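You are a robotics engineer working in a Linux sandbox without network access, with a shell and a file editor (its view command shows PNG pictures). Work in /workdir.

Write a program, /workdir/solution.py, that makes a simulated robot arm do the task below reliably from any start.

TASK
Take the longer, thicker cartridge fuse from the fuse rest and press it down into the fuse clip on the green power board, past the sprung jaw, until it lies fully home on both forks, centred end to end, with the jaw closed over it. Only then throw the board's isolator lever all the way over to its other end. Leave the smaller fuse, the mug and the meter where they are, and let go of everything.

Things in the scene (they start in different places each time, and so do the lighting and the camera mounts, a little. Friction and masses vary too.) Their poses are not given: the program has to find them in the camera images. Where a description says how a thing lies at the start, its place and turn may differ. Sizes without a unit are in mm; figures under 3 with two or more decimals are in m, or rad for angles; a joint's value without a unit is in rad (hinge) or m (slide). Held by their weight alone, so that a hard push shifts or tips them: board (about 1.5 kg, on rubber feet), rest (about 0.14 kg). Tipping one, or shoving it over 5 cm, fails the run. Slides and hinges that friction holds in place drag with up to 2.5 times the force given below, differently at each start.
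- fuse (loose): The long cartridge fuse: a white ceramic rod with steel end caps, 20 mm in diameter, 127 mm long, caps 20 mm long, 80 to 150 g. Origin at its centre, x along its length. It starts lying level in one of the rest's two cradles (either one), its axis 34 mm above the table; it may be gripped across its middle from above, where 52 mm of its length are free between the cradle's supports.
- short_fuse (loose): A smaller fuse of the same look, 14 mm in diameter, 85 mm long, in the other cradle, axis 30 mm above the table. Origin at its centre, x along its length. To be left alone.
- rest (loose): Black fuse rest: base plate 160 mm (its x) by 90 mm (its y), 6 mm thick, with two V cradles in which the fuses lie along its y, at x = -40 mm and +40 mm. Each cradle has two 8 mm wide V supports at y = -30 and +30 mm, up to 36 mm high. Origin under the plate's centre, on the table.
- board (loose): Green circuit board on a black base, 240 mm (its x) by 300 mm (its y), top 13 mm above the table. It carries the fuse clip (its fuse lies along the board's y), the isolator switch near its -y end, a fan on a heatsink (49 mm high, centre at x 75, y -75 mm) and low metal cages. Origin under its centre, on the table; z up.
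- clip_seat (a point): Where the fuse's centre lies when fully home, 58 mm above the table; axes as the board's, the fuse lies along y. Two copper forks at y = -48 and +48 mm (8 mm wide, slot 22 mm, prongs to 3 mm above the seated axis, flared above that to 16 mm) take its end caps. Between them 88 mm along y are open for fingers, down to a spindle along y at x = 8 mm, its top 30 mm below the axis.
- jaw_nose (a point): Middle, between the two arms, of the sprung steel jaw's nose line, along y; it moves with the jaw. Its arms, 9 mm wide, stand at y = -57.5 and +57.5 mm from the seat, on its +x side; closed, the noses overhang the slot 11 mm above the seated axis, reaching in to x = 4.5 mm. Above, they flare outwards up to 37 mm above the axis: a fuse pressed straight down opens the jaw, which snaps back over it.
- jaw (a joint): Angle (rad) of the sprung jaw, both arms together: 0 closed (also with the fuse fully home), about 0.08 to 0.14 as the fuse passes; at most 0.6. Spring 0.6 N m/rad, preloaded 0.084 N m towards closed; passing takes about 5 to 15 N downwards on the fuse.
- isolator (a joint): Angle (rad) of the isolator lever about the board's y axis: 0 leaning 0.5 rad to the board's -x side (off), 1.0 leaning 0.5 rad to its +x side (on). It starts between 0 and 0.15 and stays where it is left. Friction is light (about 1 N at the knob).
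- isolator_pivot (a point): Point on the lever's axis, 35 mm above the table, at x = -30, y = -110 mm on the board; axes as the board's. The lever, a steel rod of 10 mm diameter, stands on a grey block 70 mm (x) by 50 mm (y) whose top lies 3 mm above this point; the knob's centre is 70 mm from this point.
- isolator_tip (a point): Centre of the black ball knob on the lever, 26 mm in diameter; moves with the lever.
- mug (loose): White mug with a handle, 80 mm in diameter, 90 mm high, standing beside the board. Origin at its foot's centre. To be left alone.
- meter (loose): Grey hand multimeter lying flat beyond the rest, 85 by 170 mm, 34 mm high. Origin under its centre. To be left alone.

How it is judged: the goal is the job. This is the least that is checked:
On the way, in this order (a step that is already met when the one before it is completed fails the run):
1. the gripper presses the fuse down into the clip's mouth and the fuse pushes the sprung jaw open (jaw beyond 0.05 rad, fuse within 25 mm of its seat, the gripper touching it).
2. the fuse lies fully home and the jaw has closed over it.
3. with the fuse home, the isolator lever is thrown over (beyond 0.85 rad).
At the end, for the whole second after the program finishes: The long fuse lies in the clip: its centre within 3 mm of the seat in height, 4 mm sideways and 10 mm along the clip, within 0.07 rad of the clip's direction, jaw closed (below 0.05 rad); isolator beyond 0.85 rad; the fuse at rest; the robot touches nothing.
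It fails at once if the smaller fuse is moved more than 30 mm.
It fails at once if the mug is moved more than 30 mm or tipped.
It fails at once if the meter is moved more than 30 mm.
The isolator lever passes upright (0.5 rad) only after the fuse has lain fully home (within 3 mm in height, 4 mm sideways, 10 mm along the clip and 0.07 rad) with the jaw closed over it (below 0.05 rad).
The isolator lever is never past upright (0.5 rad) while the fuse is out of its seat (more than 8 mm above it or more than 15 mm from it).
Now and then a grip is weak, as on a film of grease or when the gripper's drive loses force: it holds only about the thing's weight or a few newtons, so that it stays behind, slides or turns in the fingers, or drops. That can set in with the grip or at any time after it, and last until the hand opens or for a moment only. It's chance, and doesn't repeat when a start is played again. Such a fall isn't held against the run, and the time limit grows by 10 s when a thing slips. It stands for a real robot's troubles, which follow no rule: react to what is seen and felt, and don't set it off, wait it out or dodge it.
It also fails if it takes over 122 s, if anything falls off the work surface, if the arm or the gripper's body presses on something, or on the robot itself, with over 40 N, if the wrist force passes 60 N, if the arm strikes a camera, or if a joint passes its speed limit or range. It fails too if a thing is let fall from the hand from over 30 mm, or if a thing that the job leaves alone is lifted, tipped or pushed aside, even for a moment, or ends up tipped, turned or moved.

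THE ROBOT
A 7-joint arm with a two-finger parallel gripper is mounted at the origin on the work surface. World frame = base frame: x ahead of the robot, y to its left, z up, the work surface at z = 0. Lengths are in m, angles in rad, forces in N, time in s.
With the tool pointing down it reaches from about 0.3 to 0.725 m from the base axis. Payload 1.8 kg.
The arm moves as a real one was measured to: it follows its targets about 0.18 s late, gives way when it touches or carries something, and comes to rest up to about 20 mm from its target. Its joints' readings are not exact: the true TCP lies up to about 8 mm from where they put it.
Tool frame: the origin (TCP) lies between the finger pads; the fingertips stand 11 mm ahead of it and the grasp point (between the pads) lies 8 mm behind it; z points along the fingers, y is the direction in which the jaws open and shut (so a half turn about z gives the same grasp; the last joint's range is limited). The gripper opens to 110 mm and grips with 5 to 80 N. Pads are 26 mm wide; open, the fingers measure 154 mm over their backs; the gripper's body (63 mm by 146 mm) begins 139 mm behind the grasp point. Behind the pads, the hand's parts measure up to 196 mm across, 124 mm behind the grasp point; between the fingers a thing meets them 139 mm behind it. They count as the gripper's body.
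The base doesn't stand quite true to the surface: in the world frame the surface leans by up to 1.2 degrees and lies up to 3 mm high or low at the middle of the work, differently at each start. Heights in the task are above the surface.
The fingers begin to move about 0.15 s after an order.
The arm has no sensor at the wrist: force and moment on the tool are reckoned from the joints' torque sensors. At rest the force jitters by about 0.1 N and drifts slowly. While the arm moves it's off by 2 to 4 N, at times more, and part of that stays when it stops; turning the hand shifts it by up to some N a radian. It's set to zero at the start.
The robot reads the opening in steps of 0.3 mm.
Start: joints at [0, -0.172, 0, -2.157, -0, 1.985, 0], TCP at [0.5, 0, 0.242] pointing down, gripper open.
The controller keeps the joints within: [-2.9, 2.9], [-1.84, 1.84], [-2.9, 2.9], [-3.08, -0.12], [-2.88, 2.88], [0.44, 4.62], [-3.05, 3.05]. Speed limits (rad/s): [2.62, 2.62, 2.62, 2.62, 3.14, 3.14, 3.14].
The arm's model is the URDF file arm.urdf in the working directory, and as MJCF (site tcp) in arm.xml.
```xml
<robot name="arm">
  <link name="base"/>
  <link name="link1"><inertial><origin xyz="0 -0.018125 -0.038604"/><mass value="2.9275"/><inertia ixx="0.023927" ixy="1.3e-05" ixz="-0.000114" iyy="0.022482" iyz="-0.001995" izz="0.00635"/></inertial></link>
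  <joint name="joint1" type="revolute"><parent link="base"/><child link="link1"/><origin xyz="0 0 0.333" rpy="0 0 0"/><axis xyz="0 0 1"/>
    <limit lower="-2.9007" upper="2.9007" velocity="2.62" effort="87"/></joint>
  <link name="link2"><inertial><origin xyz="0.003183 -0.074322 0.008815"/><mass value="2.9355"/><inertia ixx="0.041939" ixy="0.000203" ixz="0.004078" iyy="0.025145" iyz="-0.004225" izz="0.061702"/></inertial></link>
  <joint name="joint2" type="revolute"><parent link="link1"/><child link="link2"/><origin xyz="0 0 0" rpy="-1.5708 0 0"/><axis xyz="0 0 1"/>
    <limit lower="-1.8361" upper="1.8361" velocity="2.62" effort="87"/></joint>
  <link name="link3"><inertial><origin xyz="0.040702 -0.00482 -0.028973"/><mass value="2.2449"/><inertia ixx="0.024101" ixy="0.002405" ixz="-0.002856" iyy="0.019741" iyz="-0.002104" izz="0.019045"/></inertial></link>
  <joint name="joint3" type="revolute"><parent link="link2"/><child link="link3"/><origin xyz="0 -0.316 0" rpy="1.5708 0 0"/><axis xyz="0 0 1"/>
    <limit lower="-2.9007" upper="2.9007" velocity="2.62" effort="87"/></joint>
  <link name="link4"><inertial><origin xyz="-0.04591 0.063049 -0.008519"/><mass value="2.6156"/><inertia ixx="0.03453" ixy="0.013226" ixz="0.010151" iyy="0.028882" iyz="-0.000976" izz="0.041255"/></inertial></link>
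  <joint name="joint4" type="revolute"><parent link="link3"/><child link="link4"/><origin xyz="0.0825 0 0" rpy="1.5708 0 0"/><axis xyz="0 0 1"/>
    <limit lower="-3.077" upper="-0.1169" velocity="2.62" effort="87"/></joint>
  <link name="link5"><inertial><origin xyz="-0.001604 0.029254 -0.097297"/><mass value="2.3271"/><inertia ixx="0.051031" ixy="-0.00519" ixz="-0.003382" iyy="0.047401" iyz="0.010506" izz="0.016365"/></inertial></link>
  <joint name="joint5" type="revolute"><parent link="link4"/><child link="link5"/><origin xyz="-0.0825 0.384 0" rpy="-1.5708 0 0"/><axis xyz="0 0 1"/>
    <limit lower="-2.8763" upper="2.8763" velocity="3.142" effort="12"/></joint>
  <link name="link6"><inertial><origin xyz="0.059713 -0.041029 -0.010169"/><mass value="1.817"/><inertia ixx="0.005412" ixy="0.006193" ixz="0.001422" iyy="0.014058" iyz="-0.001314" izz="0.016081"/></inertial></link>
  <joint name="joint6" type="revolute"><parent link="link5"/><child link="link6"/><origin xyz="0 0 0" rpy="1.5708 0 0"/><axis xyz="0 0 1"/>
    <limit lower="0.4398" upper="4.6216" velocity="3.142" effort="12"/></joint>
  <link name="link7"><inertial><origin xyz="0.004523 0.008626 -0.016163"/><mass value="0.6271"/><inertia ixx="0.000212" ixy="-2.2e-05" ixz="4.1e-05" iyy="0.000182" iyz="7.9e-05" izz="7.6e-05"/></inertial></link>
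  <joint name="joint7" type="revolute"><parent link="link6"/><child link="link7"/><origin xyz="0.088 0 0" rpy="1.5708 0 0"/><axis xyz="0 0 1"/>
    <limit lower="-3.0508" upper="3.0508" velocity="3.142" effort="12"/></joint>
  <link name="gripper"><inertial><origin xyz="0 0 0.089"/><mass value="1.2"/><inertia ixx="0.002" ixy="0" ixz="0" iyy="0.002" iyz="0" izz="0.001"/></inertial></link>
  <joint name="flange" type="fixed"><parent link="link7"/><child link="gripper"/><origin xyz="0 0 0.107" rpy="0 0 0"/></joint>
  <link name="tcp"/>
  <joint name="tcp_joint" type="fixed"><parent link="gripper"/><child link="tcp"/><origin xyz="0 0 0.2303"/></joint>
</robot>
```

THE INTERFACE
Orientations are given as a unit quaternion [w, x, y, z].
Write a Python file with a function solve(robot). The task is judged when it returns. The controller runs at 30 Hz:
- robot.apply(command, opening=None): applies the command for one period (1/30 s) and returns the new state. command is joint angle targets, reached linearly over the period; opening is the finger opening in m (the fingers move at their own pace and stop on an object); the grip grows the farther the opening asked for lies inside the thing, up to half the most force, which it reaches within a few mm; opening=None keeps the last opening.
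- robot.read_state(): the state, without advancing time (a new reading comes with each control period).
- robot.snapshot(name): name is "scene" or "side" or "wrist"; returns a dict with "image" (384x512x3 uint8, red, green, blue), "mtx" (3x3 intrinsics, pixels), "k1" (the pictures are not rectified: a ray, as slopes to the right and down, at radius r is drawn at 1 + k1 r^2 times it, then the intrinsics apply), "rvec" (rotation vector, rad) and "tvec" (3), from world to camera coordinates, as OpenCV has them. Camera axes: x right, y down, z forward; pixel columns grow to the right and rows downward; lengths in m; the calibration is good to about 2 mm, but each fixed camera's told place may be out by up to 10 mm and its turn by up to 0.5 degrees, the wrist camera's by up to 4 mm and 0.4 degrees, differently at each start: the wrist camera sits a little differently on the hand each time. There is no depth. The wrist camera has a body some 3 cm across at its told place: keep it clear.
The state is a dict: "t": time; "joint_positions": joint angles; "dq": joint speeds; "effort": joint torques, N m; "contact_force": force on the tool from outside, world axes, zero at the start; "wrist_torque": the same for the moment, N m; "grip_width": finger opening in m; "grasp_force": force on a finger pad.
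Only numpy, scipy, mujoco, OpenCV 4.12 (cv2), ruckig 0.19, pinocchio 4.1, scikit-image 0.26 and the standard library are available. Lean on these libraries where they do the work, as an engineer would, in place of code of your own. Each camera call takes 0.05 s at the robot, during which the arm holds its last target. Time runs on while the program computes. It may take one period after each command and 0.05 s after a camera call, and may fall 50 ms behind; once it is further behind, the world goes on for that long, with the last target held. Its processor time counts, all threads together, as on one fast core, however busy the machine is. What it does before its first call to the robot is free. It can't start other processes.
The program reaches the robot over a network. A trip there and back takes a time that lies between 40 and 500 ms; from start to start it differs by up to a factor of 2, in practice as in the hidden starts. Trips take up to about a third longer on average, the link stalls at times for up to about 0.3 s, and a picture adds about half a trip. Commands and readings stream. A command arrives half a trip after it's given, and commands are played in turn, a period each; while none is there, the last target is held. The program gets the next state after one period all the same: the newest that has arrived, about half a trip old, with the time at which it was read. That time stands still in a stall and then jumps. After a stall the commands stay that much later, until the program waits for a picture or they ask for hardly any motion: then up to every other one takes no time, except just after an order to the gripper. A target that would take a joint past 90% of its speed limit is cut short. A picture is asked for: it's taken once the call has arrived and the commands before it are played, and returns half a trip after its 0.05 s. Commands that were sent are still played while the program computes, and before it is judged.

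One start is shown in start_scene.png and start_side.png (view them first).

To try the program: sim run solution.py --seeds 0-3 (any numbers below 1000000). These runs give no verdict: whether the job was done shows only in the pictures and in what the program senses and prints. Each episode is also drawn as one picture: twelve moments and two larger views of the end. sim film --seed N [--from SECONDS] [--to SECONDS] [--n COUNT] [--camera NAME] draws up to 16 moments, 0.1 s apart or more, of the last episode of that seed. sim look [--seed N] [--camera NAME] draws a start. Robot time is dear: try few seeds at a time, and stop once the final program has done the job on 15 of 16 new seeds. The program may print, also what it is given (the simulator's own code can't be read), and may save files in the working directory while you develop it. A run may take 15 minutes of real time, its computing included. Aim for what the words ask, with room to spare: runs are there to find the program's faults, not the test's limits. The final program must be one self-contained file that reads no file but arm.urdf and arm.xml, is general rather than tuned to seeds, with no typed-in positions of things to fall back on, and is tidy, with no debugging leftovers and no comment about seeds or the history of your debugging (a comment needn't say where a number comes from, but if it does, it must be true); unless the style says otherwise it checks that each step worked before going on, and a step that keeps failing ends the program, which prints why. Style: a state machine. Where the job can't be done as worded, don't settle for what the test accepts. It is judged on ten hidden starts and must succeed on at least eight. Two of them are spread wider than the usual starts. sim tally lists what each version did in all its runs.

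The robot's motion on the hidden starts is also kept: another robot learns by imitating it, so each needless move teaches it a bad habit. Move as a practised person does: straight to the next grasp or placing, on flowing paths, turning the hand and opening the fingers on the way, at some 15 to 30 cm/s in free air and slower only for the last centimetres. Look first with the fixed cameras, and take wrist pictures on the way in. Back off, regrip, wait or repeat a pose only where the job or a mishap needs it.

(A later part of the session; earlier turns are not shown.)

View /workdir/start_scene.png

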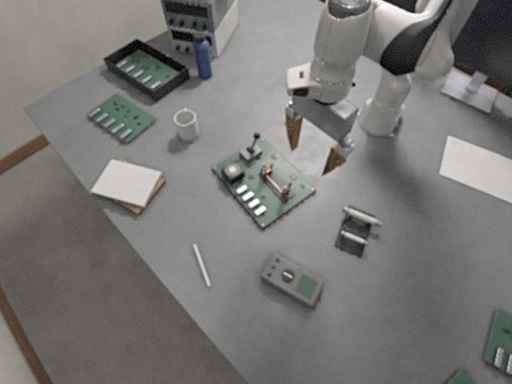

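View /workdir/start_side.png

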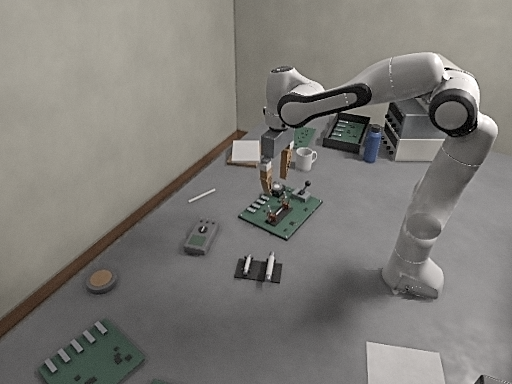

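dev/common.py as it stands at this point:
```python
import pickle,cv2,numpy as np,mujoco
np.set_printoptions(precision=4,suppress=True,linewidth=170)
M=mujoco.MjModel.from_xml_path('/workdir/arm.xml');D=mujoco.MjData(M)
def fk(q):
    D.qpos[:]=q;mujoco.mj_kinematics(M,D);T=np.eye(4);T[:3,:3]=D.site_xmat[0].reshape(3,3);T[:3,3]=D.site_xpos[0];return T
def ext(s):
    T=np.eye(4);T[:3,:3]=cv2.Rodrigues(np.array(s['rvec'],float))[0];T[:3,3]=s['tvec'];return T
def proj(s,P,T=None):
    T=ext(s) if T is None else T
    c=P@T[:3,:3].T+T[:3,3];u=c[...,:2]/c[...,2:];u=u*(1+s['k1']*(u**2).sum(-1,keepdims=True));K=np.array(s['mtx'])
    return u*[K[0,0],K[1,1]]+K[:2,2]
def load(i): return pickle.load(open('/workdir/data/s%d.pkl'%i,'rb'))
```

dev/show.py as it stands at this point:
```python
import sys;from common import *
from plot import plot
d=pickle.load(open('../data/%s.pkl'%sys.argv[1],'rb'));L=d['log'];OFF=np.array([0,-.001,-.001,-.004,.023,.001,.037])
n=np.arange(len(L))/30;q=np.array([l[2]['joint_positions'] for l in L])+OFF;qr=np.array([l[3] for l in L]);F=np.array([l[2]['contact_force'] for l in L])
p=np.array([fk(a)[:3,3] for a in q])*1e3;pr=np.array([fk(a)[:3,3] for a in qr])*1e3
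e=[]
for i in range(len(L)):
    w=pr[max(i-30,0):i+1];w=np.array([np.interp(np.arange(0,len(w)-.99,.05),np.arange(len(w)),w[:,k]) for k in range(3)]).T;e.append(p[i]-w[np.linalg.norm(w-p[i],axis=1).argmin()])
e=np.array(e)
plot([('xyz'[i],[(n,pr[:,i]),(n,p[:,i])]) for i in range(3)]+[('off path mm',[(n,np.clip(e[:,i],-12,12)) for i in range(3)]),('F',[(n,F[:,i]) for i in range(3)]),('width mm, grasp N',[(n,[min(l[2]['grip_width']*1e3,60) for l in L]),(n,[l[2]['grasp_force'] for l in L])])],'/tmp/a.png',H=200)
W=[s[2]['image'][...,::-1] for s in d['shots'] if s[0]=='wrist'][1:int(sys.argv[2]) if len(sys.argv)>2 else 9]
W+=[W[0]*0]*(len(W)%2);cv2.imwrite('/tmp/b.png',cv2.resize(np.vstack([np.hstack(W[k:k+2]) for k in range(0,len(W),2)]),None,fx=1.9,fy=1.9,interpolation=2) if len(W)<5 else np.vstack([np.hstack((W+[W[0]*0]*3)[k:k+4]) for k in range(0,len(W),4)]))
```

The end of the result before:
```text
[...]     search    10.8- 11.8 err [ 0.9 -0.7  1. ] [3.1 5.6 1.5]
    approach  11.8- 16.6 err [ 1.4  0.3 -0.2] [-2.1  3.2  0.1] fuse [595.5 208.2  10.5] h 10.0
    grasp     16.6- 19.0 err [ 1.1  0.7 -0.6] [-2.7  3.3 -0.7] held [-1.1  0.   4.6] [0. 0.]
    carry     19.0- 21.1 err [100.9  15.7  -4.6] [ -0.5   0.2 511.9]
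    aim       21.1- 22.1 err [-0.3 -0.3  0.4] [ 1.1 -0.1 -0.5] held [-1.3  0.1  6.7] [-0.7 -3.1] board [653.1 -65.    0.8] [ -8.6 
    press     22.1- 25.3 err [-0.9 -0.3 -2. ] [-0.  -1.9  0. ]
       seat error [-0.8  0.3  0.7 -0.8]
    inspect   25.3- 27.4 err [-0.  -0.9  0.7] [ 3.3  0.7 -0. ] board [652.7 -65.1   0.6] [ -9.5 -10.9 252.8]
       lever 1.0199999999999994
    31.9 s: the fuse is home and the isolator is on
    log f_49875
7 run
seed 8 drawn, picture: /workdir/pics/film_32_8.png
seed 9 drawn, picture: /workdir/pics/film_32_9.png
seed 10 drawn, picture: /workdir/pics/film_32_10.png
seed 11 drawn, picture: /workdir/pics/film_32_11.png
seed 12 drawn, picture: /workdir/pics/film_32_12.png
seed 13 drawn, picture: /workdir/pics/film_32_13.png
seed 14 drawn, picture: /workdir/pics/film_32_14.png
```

```bash
cd /workdir/dev; python -c "
from common import *
def W(f):return [s[2]['image'][...,::-1] for s in pickle.load(open('../data/%s.pkl'%f,'rb'))['shots']]
a,b,c,d=W('f_48056'),W('f_50576'),W('f_52436'),W('f_45039');print(len(a),len(b),len(c),len(d))
e=W('f_49520');g=W('f_49875')
cv2.imwrite('/tmp/b.png',np.vstack([np.hstack(a[4:7]+[b[4]]),np.hstack([b[5],c[4],d[4],d[5]]),np.hstack(d[-4:]),np.hstack([e[5],e[6],g[5],g[6]])]))
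"; python show.py f_48056 3 >/dev/null; cp /tmp/a.png /tmp/a8.png; python -c "
from common import *
def W(f):return [s[2]['image'][...,::-1] for s in pickle.load(open('../data/%s.pkl'%f,'rb'))['shots']]
a,b,c,d=W('f_48056'),W('f_50576'),W('f_52436'),W('f_45039')
e=W('f_49520');g=W('f_49875')
cv2.imwrite('/tmp/b.png',np.vstack([np.hstack(a[4:7]+[b[4]]),np.hstack([b[5],c[4],d[4],d[5]]),np.hstack(d[-4:]),np.hstack([e[5],e[6],g[5],g[6]])]))
for f in ('f_48056','f_52436','f_50576'):
  D_=pickle.load(open('../data/%s.pkl'%f,'rb'));e=D_['ev'][3];print(f,[(round(l[2]['grip_width']*1e3),round(l[2]['grasp_force'])) for l in D_['log'][e[1]:e[2]:3]],[ (round(s[3]['grip_width']*1e3,1),round(s[3]['grasp_force'])) for s in D_['shots'][4:6]])
"; cat d_job.py
```

View /tmp/b.png

```text
27 7 10 12
f_48056 [(17, 40), (17, 40), (17, 40), (17, 40), (17, 40), (17, 40), (17, 40), (20, 0), (22, 0), (22, 0), (22, 0), (15, 0), (9, 0), (9, 0), (8, 0), (8, 0), (8, 0), (8, 0)] [(53.8, 0), (55.9, 0)]
f_52436 [(17, 40), (17, 40), (17, 40), (17, 40), (17, 40), (17, 40), (17, 40), (17, 40), (17, 40), (17, 40), (17, 40), (17, 40), (17, 40), (17, 40), (17, 40), (17, 40), (17, 40), (17, 40), (17, 40), (17, 40), (17, 40), (17, 40), (17, 40), (17, 40), (17, 40), (17, 40), (17, 40)] [(21.5, 0), (21.5, 0)]
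f_50576 [(17, 40), (17, 40), (17, 40), (17, 40), (17, 40), (17, 40), (17, 40), (17, 40), (17, 40), (17, 40), (17, 40), (17, 40), (17, 40), (17, 40), (17, 40), (17, 40), (17, 40), (17, 40), (17, 40), (17, 40), (17, 40)] [(21.5, 0), (55.9, 0)]

# --------------------------------------------------------------------------------------------- job

OPEN, SQUEEZE = 0.056, 0.008
GRIP_DEPTH = 0.006  # of the fuse's axis behind the TCP
FUSE_WEIGHT = 1.1
HOVER = 0.095  # height over a lying fuse from which it is sighted
CLEAR_HEIGHT = 0.14  # at which the TCP passes over everything on the board
OVER_SEAT = 0.070  # height of the carried fuse over its seat
MOUTH = 0.028  # height over the seat from which the fuse may touch the clip
PRESS_FORCE, HARD_PRESS_FORCE = 12.0, 24.0
OVERTRAVEL = 0.009  # past the lever's end stop; the soft arm makes a few newtons of it
HOME_TOLERANCE = np.array([0.007, 0.003, 0.0055, 0.035])  # see seat_error
LATEST_READING = 1.2  # by when a command shows in the readings at the latest
MOST_TRIES, TIME_LIMIT = 6, 115


class Failure(Exception):
    pass


class Job:
    """Each state is a method that does one step, checks it, and returns the next state."""

    def __init__(self, robot):
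        self.robot, self.arm = robot, Arm(robot)
        self.first_views = None
        self.board = None  # the board's pose
        self.seat = None  # the seated fuse's pose on the board
        self.fuse = None  # the fuse's pose where it lies
        self.cradle = None  # where the fuse's centre was at the start
        self.held = None  # the fuse's pose in the hand
        self.lever = 0.0  # the angle from which the lever is pushed
        self.ruled_out = []  # places where the fuse was looked for in vain
        self.tries = Counter()
        self.trouble = "none"

    def run(self):
        state = self.survey
        while state:
            self.tries[state.__name__] += 1
            if self.tries[state.__name__] > MOST_TRIES:
                raise Failure(f"'{state.__name__}' keeps failing; last trouble: {self.trouble}")
            if self.arm.state["t"] > TIME_LIMIT:
                raise Failure(f"out of time; last trouble: {self.trouble}")
            state = state()

    def setback(self, trouble, state):
        print(f"{self.arm.state['t']:.1f} s: {trouble}")
        self.trouble = trouble
        return state

    # Helpers

    @property
    def up(self):
        return self.board[:3, 2]

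    def height(self, pose):
        return moved(inverse(self.board), pose[:3, 3])[2]

    def raised(self, pose, by):
        return frame(by * self.up) @ pose

    def cleared(self, pose, height=CLEAR_HEIGHT):
        return self.raised(pose, max(height - self.height(pose), 0))

    def gripped(self):
        return 0.013 < self.arm.width < 0.023

    def fixed_views(self):
        views = [View(self.robot.snapshot(name)) for name in ("scene", "side")]
        for view in views:
            self.arm.hide_from(view)
        return views

    def look(self, holding=False):
        """Take a wrist picture on which the fingers do not count."""
        view, hand = self.arm.look()
        if not holding:  # a held fuse lies in front of the far finger
            view.hide(finger_corners(self.arm.width, -1), hand)
        return view, hand

    def update_board(self, view):
        board = fit_board(view, self.board)
        if board is not None:
            self.board = board
        return board is not None

    def grasp_pose(self):
        """The hand square across the fuse, the way round that needs the least turning from here on."""
        axis = self.fuse[:3, 0]
        depth = np.clip(self.height(self.fuse) - FINGERTIP - self.ground() - 0.003, -0.004, GRIP_DEPTH)
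        options = [upright(self.fuse[:3, 3], sign * axis, self.up) @ DOWN @ frame(depth * Z)
                   for sign in (1, -1)]
        yaws = [coordinates(p)[3] for p in (self.arm.pose, self.board @ self.seat @ DOWN)]
        return min(options, key=lambda p: abs(coordinates(p)[3] - yaws) @ [1, 1.5] + 99 * (wrist_turn(p) > 2.8))

    def ground(self):
        """Height of the surface under the fuse."""
        place = moved(inverse(self.board), self.fuse[:3, 3])
        return PCB[4] if all(abs(place[:2]) < PCB[2:4]) else 0

    def settle(self, view):
        """One picture tells height only roughly: move the fuse along the rays onto its support."""
        in_cradle = np.linalg.norm((self.fuse[:3, 3] - self.cradle)[:2]) < 0.025
        height = CRADLE[2] if in_cradle else self.ground() + FUSE_RADIUS
        if self.height(self.fuse) < height + 0.008:
            eye = view.eye(self.board)
            rays = moved(inverse(self.board) @ self.fuse, [-CERAMIC_HALF * X, CERAMIC_HALF * X]) - eye
            back, front = eye + rays * (height - eye[2]) / rays[:, 2:]
            self.fuse = self.board @ upright((back + front) / 2, front - back, Z)

    def seat_error(self, fuse):
        """The fuse's offset along, across and above the seat, and the sine of its slew."""
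        local = inverse(self.board @ self.seat) @ fuse
        return np.array([*local[:3, 3], local[1, 0]])

    def hand_at_board(self, point):
        return self.board @ frame(point - SEAT) @ self.seat @ DOWN

    def let_go(self):
        self.arm.exert(np.zeros(3), 0.2)
        self.arm.opening = OPEN
        return self.arm.wait(LATEST_READING + 0.5, lambda: self.arm.width > 0.03)

    # States

    def survey(self):
        self.first_views = self.fixed_views()
        (self.board, board_score), (rest, rest_score) = find_board(self.first_views), find_rest(self.first_views)
        if board_score < 0.3 or rest_score < 0.3:
            return self.setback("the fixed cameras do not show the board and the rest", self.survey)
        self.update_board(self.look()[0])
        self.seat = min((frame(SEAT, turn * Z) for turn in (np.pi / 2, -np.pi / 2)),
                        key=lambda seat: wrist_turn(self.board @ seat @ DOWN) - 1.8 * seat[1, 0] / 2)
        self.fuse = rest @ frame(CRADLE, np.pi / 2 * Z)
        self.fuse = self.raised(self.fuse, CRADLE[2] - self.height(self.fuse))
        return self.approach

    def approach(self):
        if not 0.28 < np.hypot(*self.fuse[:2, 3]) < 0.78:
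            raise Failure("the fuse lies out of reach")
        self.arm.opening = OPEN
        hover = self.cleared(self.raised(self.grasp_pose(), HOVER), CLEAR_HEIGHT - 0.01)
        self.arm.move([self.cleared(self.arm.pose, CLEAR_HEIGHT - 0.01), hover])
        view, _ = self.look()
        if self.ground():
            self.update_board(view)
        fuse = sight_fuse(view, self.board, (self.height(self.fuse), 0.015, 0.065))
        if fuse is None:
            self.ruled_out.append(self.fuse[:3, 3])
            return self.setback("the fuse is not where it was expected", self.search)
        shift = np.linalg.norm(np.cross(fuse[:3, 3] - self.fuse[:3, 3], self.up))
        self.fuse = fuse
        if not self.tries["grasp"]:
            self.cradle = fuse[:3, 3]
        self.settle(view)
        return self.grasp if shift < 0.035 else self.approach

    def grasp(self):
        hand = self.grasp_pose()
        self.arm.move([self.raised(hand, 0.05), hand], NEAR_SPEED, 0.012)
        self.arm.opening = SQUEEZE
        firm = self.arm.wait(LATEST_READING + 0.6,
                             lambda: self.gripped() and self.arm.state["grasp_force"] > 15)
        if not firm:
            self.let_go()
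            return self.setback("no firm grip on the fuse", self.approach)
        hand = self.arm.measured_pose
        centre = moved(inverse(hand), self.fuse[:3, 3]) * [1, 0, 1]
        self.held = frame(centre) @ DOWN
        along, across, above, slew = abs(self.seat_error(self.fuse))
        in_clip = across < 0.01 and slew < 0.15 and (above < 0.01 or above < MOUTH and along < 0.006)
        return self.press if in_clip else self.carry

    def carry(self):
        over_clip = self.raised(self.board @ self.seat @ inverse(self.held), OVER_SEAT)
        self.arm.force = FUSE_WEIGHT * Z
        held_at = self.arm.measured_pose

        def slipped():
            nonlocal held_at
            if self.gripped():
                held_at = self.arm.measured_pose
            return not self.gripped()

        if self.arm.move([self.cleared(self.arm.pose), over_clip], rounding=0.035, abort=slipped):
            return self.aim
        left_behind = np.linalg.norm(held_at[:3, 3] - self.fuse[:3, 3]) < 0.04
        return self.lost(self.approach if left_behind else self.search)

    def lost(self, state):
        self.arm.force, self.arm.opening = np.zeros(3), OPEN
        self.arm.wait(0.1)
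        return self.setback("the fuse slipped out of the hand", state)

    def aim(self):
        view, hand = self.look(holding=True)
        if not self.gripped():
            return self.lost(self.search)
        fuse = fit_held_fuse(view, hand @ self.held)
        if fuse is None:
            return self.setback("cannot make out the fuse in the hand", self.aim)
        self.held = inverse(hand) @ fuse
        view.hide(finger_corners(self.arm.width, -1), hand)
        view.hide(FUSE_CORNERS, fuse)
        if not self.update_board(view):
            return self.setback("cannot make out the board under the hand", self.aim)
        return self.press

    def press(self):
        arm = self.arm
        home = self.board @ self.seat @ inverse(self.held)
        before = np.array(arm.state["contact_force"])

        def short():
            return self.height(arm.measured_pose) - self.height(home)

        def arrived():
            pushed_back = (arm.state["contact_force"] - before) @ self.up > PRESS_FORCE / 2
            return short() < -0.008 or short() < 0.004 and pushed_back

        lined_up = self.raised(home, min(MOUTH + 0.012, self.height(arm.pose) - self.height(home)))
        if not arm.move([lined_up, home], NEAR_SPEED, 0.008, (MOUTH, 0.045), lambda: not self.gripped()):
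            return self.lost(self.inspect)
        arm.exert(-PRESS_FORCE * self.up, 0.3)
        if not arm.wait(LATEST_READING, arrived):
            arm.exert(-HARD_PRESS_FORCE * self.up, 0.6)
            arm.wait(LATEST_READING, arrived)
        if not self.let_go():
            raise Failure("the fingers do not open")
        return self.inspect

    def inspect(self):
        """On the way to the lever, make sure that the fuse is home."""
        halfway = (SEAT + knob_centre(0)) / 2 if self.seat[1, 0] > 0 else SEAT
        viewpoint = self.hand_at_board(np.array([*halfway[:2], CLEAR_HEIGHT + 0.005]))
        self.arm.move([self.cleared(self.arm.pose), viewpoint])
        view, _ = self.look()
        if not self.update_board(view):
            return self.setback("cannot make out the board", self.inspect)
        self.fuse = fit_lying_fuse(view, self.board @ self.seat)
        if self.fuse is None:
            self.fuse = sight_fuse(view, self.board, (0.07, 0.025))
        if self.fuse is not None and all(abs(self.seat_error(self.fuse)) < HOME_TOLERANCE):
            return self.throw
        return self.setback("the fuse is not home", self.search if self.fuse is None else self.approach)

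    def throw(self):
        """Lower the open fingers round the knob and sweep it over with the inside of one pad."""
        def pushing(angle, gap=0.0):
            rolled = 0.008 * angle - 0.005  # the knob rolls up the pad as it turns
            return self.hand_at_board(knob_centre(angle) + (OPEN / 2 - KNOB_RADIUS - gap) * X + rolled * Z)

        start = pushing(self.lever, 0.012)
        sweep = [pushing(a) for a in np.linspace(self.lever, 1, 6)[1:-1]] + [pushing(1, -OVERTRAVEL)]
        self.arm.move([self.raised(start, 0.035), start, *sweep], NEAR_SPEED, 0.007,
                      (0.03 + (1 - self.lever) * LEVER_LENGTH, 0.09))
        free = pushing(1, 0.008)
        self.arm.move([self.raised(free, 0.008), self.cleared(free, CLEAR_HEIGHT + 0.005)], NEAR_SPEED, 0.008)
        return self.confirm

    def confirm(self):
        view, _ = self.look()
        self.update_board(view)
        angle = lever_angle(view, self.board)
        if angle is None:
            return self.setback("cannot make out the lever", self.confirm)
        if angle < 0.92:
            self.lever = max(angle, 0)
            return self.setback("the lever is not all the way over", self.throw)
        print(f"{self.arm.state['t']:.1f} s: the fuse is home and the isolator is on")
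        return None

    def search(self):
        """Find a fallen fuse: under the hand, else with the fixed cameras, else from higher up."""
        self.fuse = sight_fuse(self.look()[0], self.board, (0.015, 0.065))
        if self.fuse is None:
            self.fuse = find_fallen_fuse(self.first_views, self.fixed_views(), self.ruled_out)
        if self.fuse is not None:
            return self.approach
        self.ruled_out.clear()
        beside_board = np.array([0, 0.25 if self.tries["search"] % 2 else 0, 0.26])
        self.arm.move([self.cleared(self.arm.pose), self.hand_at_board(beside_board)])
        return self.setback("the fuse is nowhere to be seen", self.search)


def solve(robot):
    try:
        Job(robot).run()
    except Failure as failure:
        print(f"Stopped: {failure}")
```

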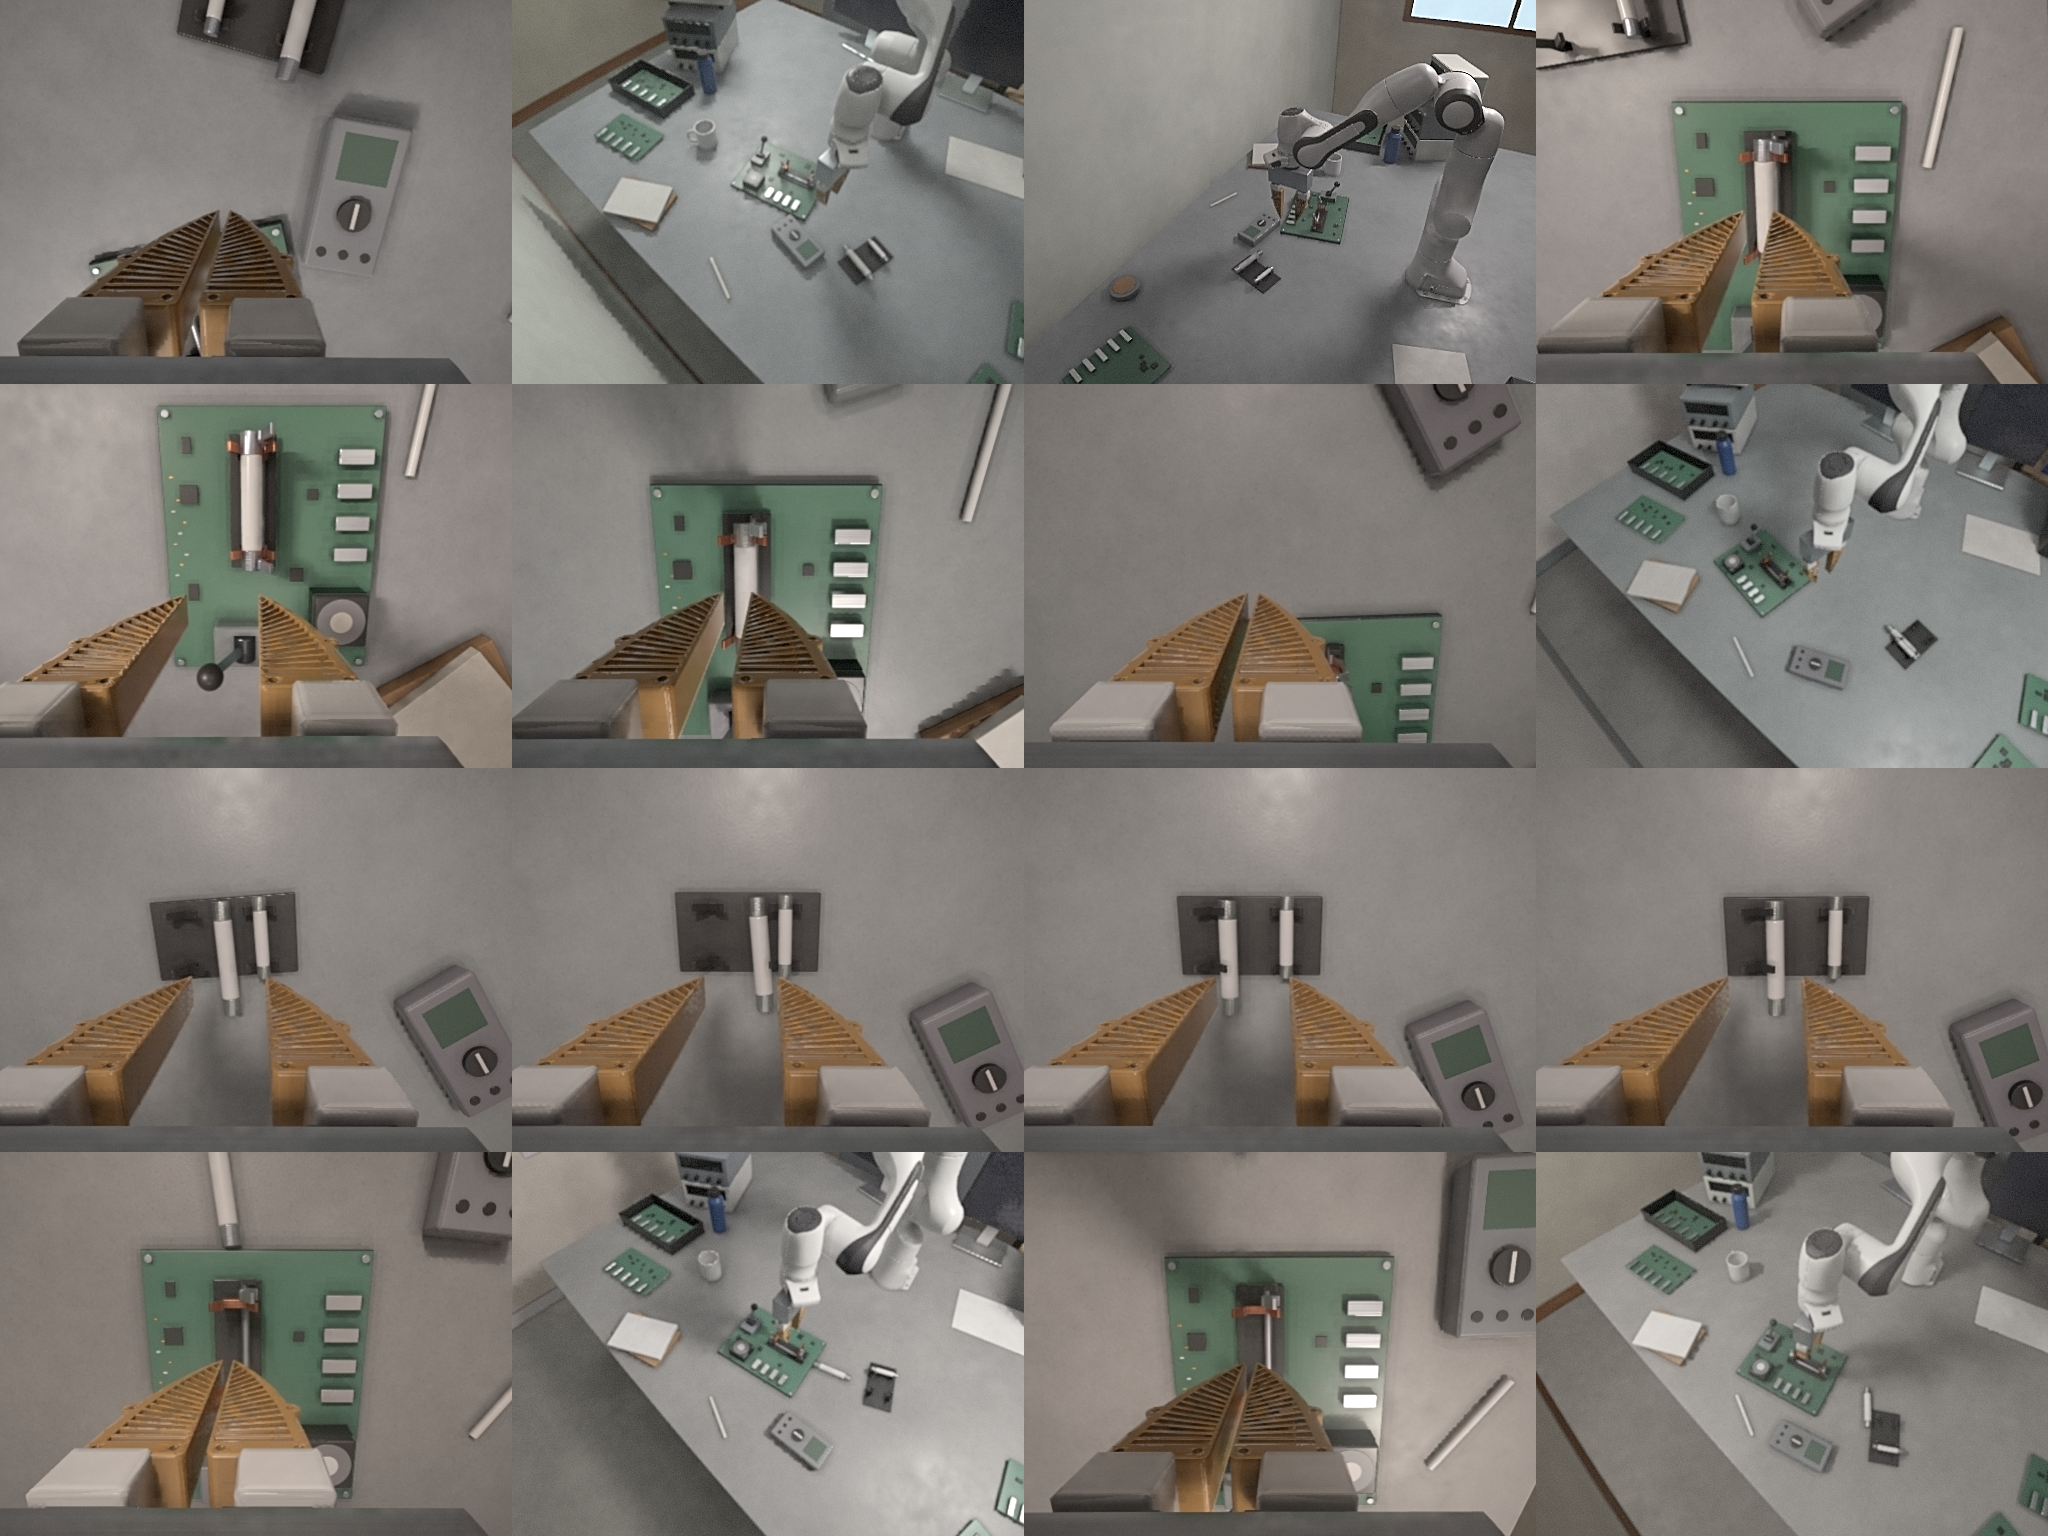

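```bash
cd /workdir/dev; cat > t_f.py <<'E'
exec(open('replay.py').read());import glob
np.set_printoptions(precision=3)
for f in ['f_49520','f_49875','f_45039','f_48056','c_49875']:
    d,j=job('data/%s.pkl'%f);S=d['shots']
    def fv(k):
        j.arm.state=S[k+1][3];V=[View(S[k][2]),View(S[k+1][2])]
        for v in V:j.arm.hide_from(v)
        return V
    V0=fv(0);cr=d['ev'][1][4]['fuse'];print(f,'cradle',cr[:2,3])
    for k in [k for k in range(3,len(S)) if S[k][0]=='scene'][:4]:
        V=fv(k)
        for h in (.012,.035,.065):
            sc=[]
            for a,b in zip(V0,V):
                now=BARS.plan(b,LIGHT,h,np.nan);sc.append(np.maximum(np.minimum(bar_scores(np.nan_to_num(now-BARS.plan(a,LIGHT,h,np.nan))),bar_scores(np.nan_to_num(now,nan=1.))),0))
            p,s=BARS.agreed(sc);near=np.linalg.norm(BARS.grid[...,:2]-p[:2,3],axis=2)<.02;print('  ',k,h,p[:2,3],round(s,3),[round(float(x[:,near].max()),2) for x in sc])
        near=np.linalg.norm(BARS.grid[...,:2]-cr[:2,3],axis=2)<.02
        print('    cradle now/first',[[round(float(bar_scores(BARS.plan(v,LIGHT,.034,1))[:,near].max()),2) for v in W] for W in (V,V0)])
    if f=='f_48056':cv2.imwrite('/tmp/a.png',np.vstack([np.hstack([S[k+i][2]['image'][...,::-1]//(1+W[i].hidden[...,None]) for i in (0,1)]) for k,W in ((0,V0),(5,fv(5)))]))
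E
OMP_NUM_THREADS=1 python t_f.py
```

View /tmp/a.png

```text
f_49520 cradle [0.476 0.269]
   6 0.012 [0.507 0.118] 0.499 [0.4, 0.6]
   6 0.035 [0.509 0.132] 0.44 [0.4, 0.55]
   6 0.065 [0.485 0.168] 0.278 [0.03, 0.56]
    cradle now/first [[0.07, 0.03], [0.94, 0.97]]
f_49875 cradle [0.599 0.283]
   6 0.012 [0.603 0.212] 0.4 [0.53, 0.27]
   6 0.035 [0.599 0.222] 0.4 [0.53, 0.27]
   6 0.065 [0.605 0.208] 0.259 [0.52, 0.0]
    cradle now/first [[0.03, 0.07], [0.91, 0.39]]
f_45039 cradle [0.464 0.355]
   5 0.012 [0.511 0.294] 0.342 [0.08, 0.61]
   5 0.035 [0.511 0.3  ] 0.312 [0.08, 0.57]
   5 0.065 [0.485 0.328] 0.282 [0.0, 0.56]
    cradle now/first [[0.02, 0.07], [0.68, 1.01]]
f_48056 cradle [0.579 0.24 ]
   5 0.012 [0.665 0.104] 0.023 [0.03, 0.03]
   5 0.035 [0.657 0.12 ] 0.028 [0.03, 0.03]
   5 0.065 [0.485 0.288] 0.018 [0.0, 0.04]
    cradle now/first [[0.7, 0.4], [0.86, 0.59]]
   9 0.012 [ 0.245 -0.268] 0.019 [0.04, 0.0]
   9 0.035 [ 0.265 -0.26 ] 0.018 [0.04, 0.0]
   9 0.065 [ 0.289 -0.244] 0.017 [0.03, 0.0]
    cradle now/first [[0.68, 0.35], [0.86, 0.59]]
   13 0.012 [0.577 0.24 ] 0.033 [0.07, 0.0]
   13 0.035 [0.649 0.122] 0.038 [0.04, 0.03]
   13 0.065 [0.601 0.236] 0.033 [0.07, 0.0]
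    cradle now/first [[0.91, 0.56], [0.86, 0.59]]
   17 0.012 [ 0.617 -0.484] 0.065 [0.0, 0.13]
   17 0.035 [ 0.605 -0.452] 0.061 [0.0, 0.12]
   17 0.065 [ 0.589 -0.412] 0.057 [0.0, 0.11]
    cradle now/first [[0.87, 0.5], [0.86, 0.59]]
c_49875 cradle [0.599 0.291]
   5 0.012 [0.497 0.38 ] 0.016 [0.0, 0.03]
   5 0.035 [0.485 0.396] 0.018 [0.0, 0.04]
   5 0.065 [0.469 0.416] 0.019 [0.0, 0.04]
    cradle now/first [[0.71, 0.34], [0.91, 0.36]]
   9 0.012 [ 0.645 -0.248] 0.013 [0.0, 0.03]
   9 0.035 [ 0.629 -0.208] 0.013 [0.0, 0.03]
   9 0.065 [ 0.793 -0.408] 0.013 [0.0, 0.03]
    cradle now/first [[0.89, 0.35], [0.91, 0.36]]
   13 0.012 [ 0.825 -0.468] 0.047 [0.0, 0.09]
   13 0.035 [ 0.805 -0.432] 0.047 [0.0, 0.09]
   13 0.065 [ 0.789 -0.408] 0.045 [0.0, 0.09]
    cradle now/first [[0.9, 0.36], [0.91, 0.36]]
   17 0.012 [ 0.881 -0.444] 0.031 [0.0, 0.06]
   17 0.035 [ 0.789 -0.38 ] 0.032 [0.0, 0.06]
   17 0.065 [ 0.781 -0.38 ] 0.042 [0.0, 0.08]
    cradle now/first [[0.91, 0.37], [0.91, 0.36]]
```

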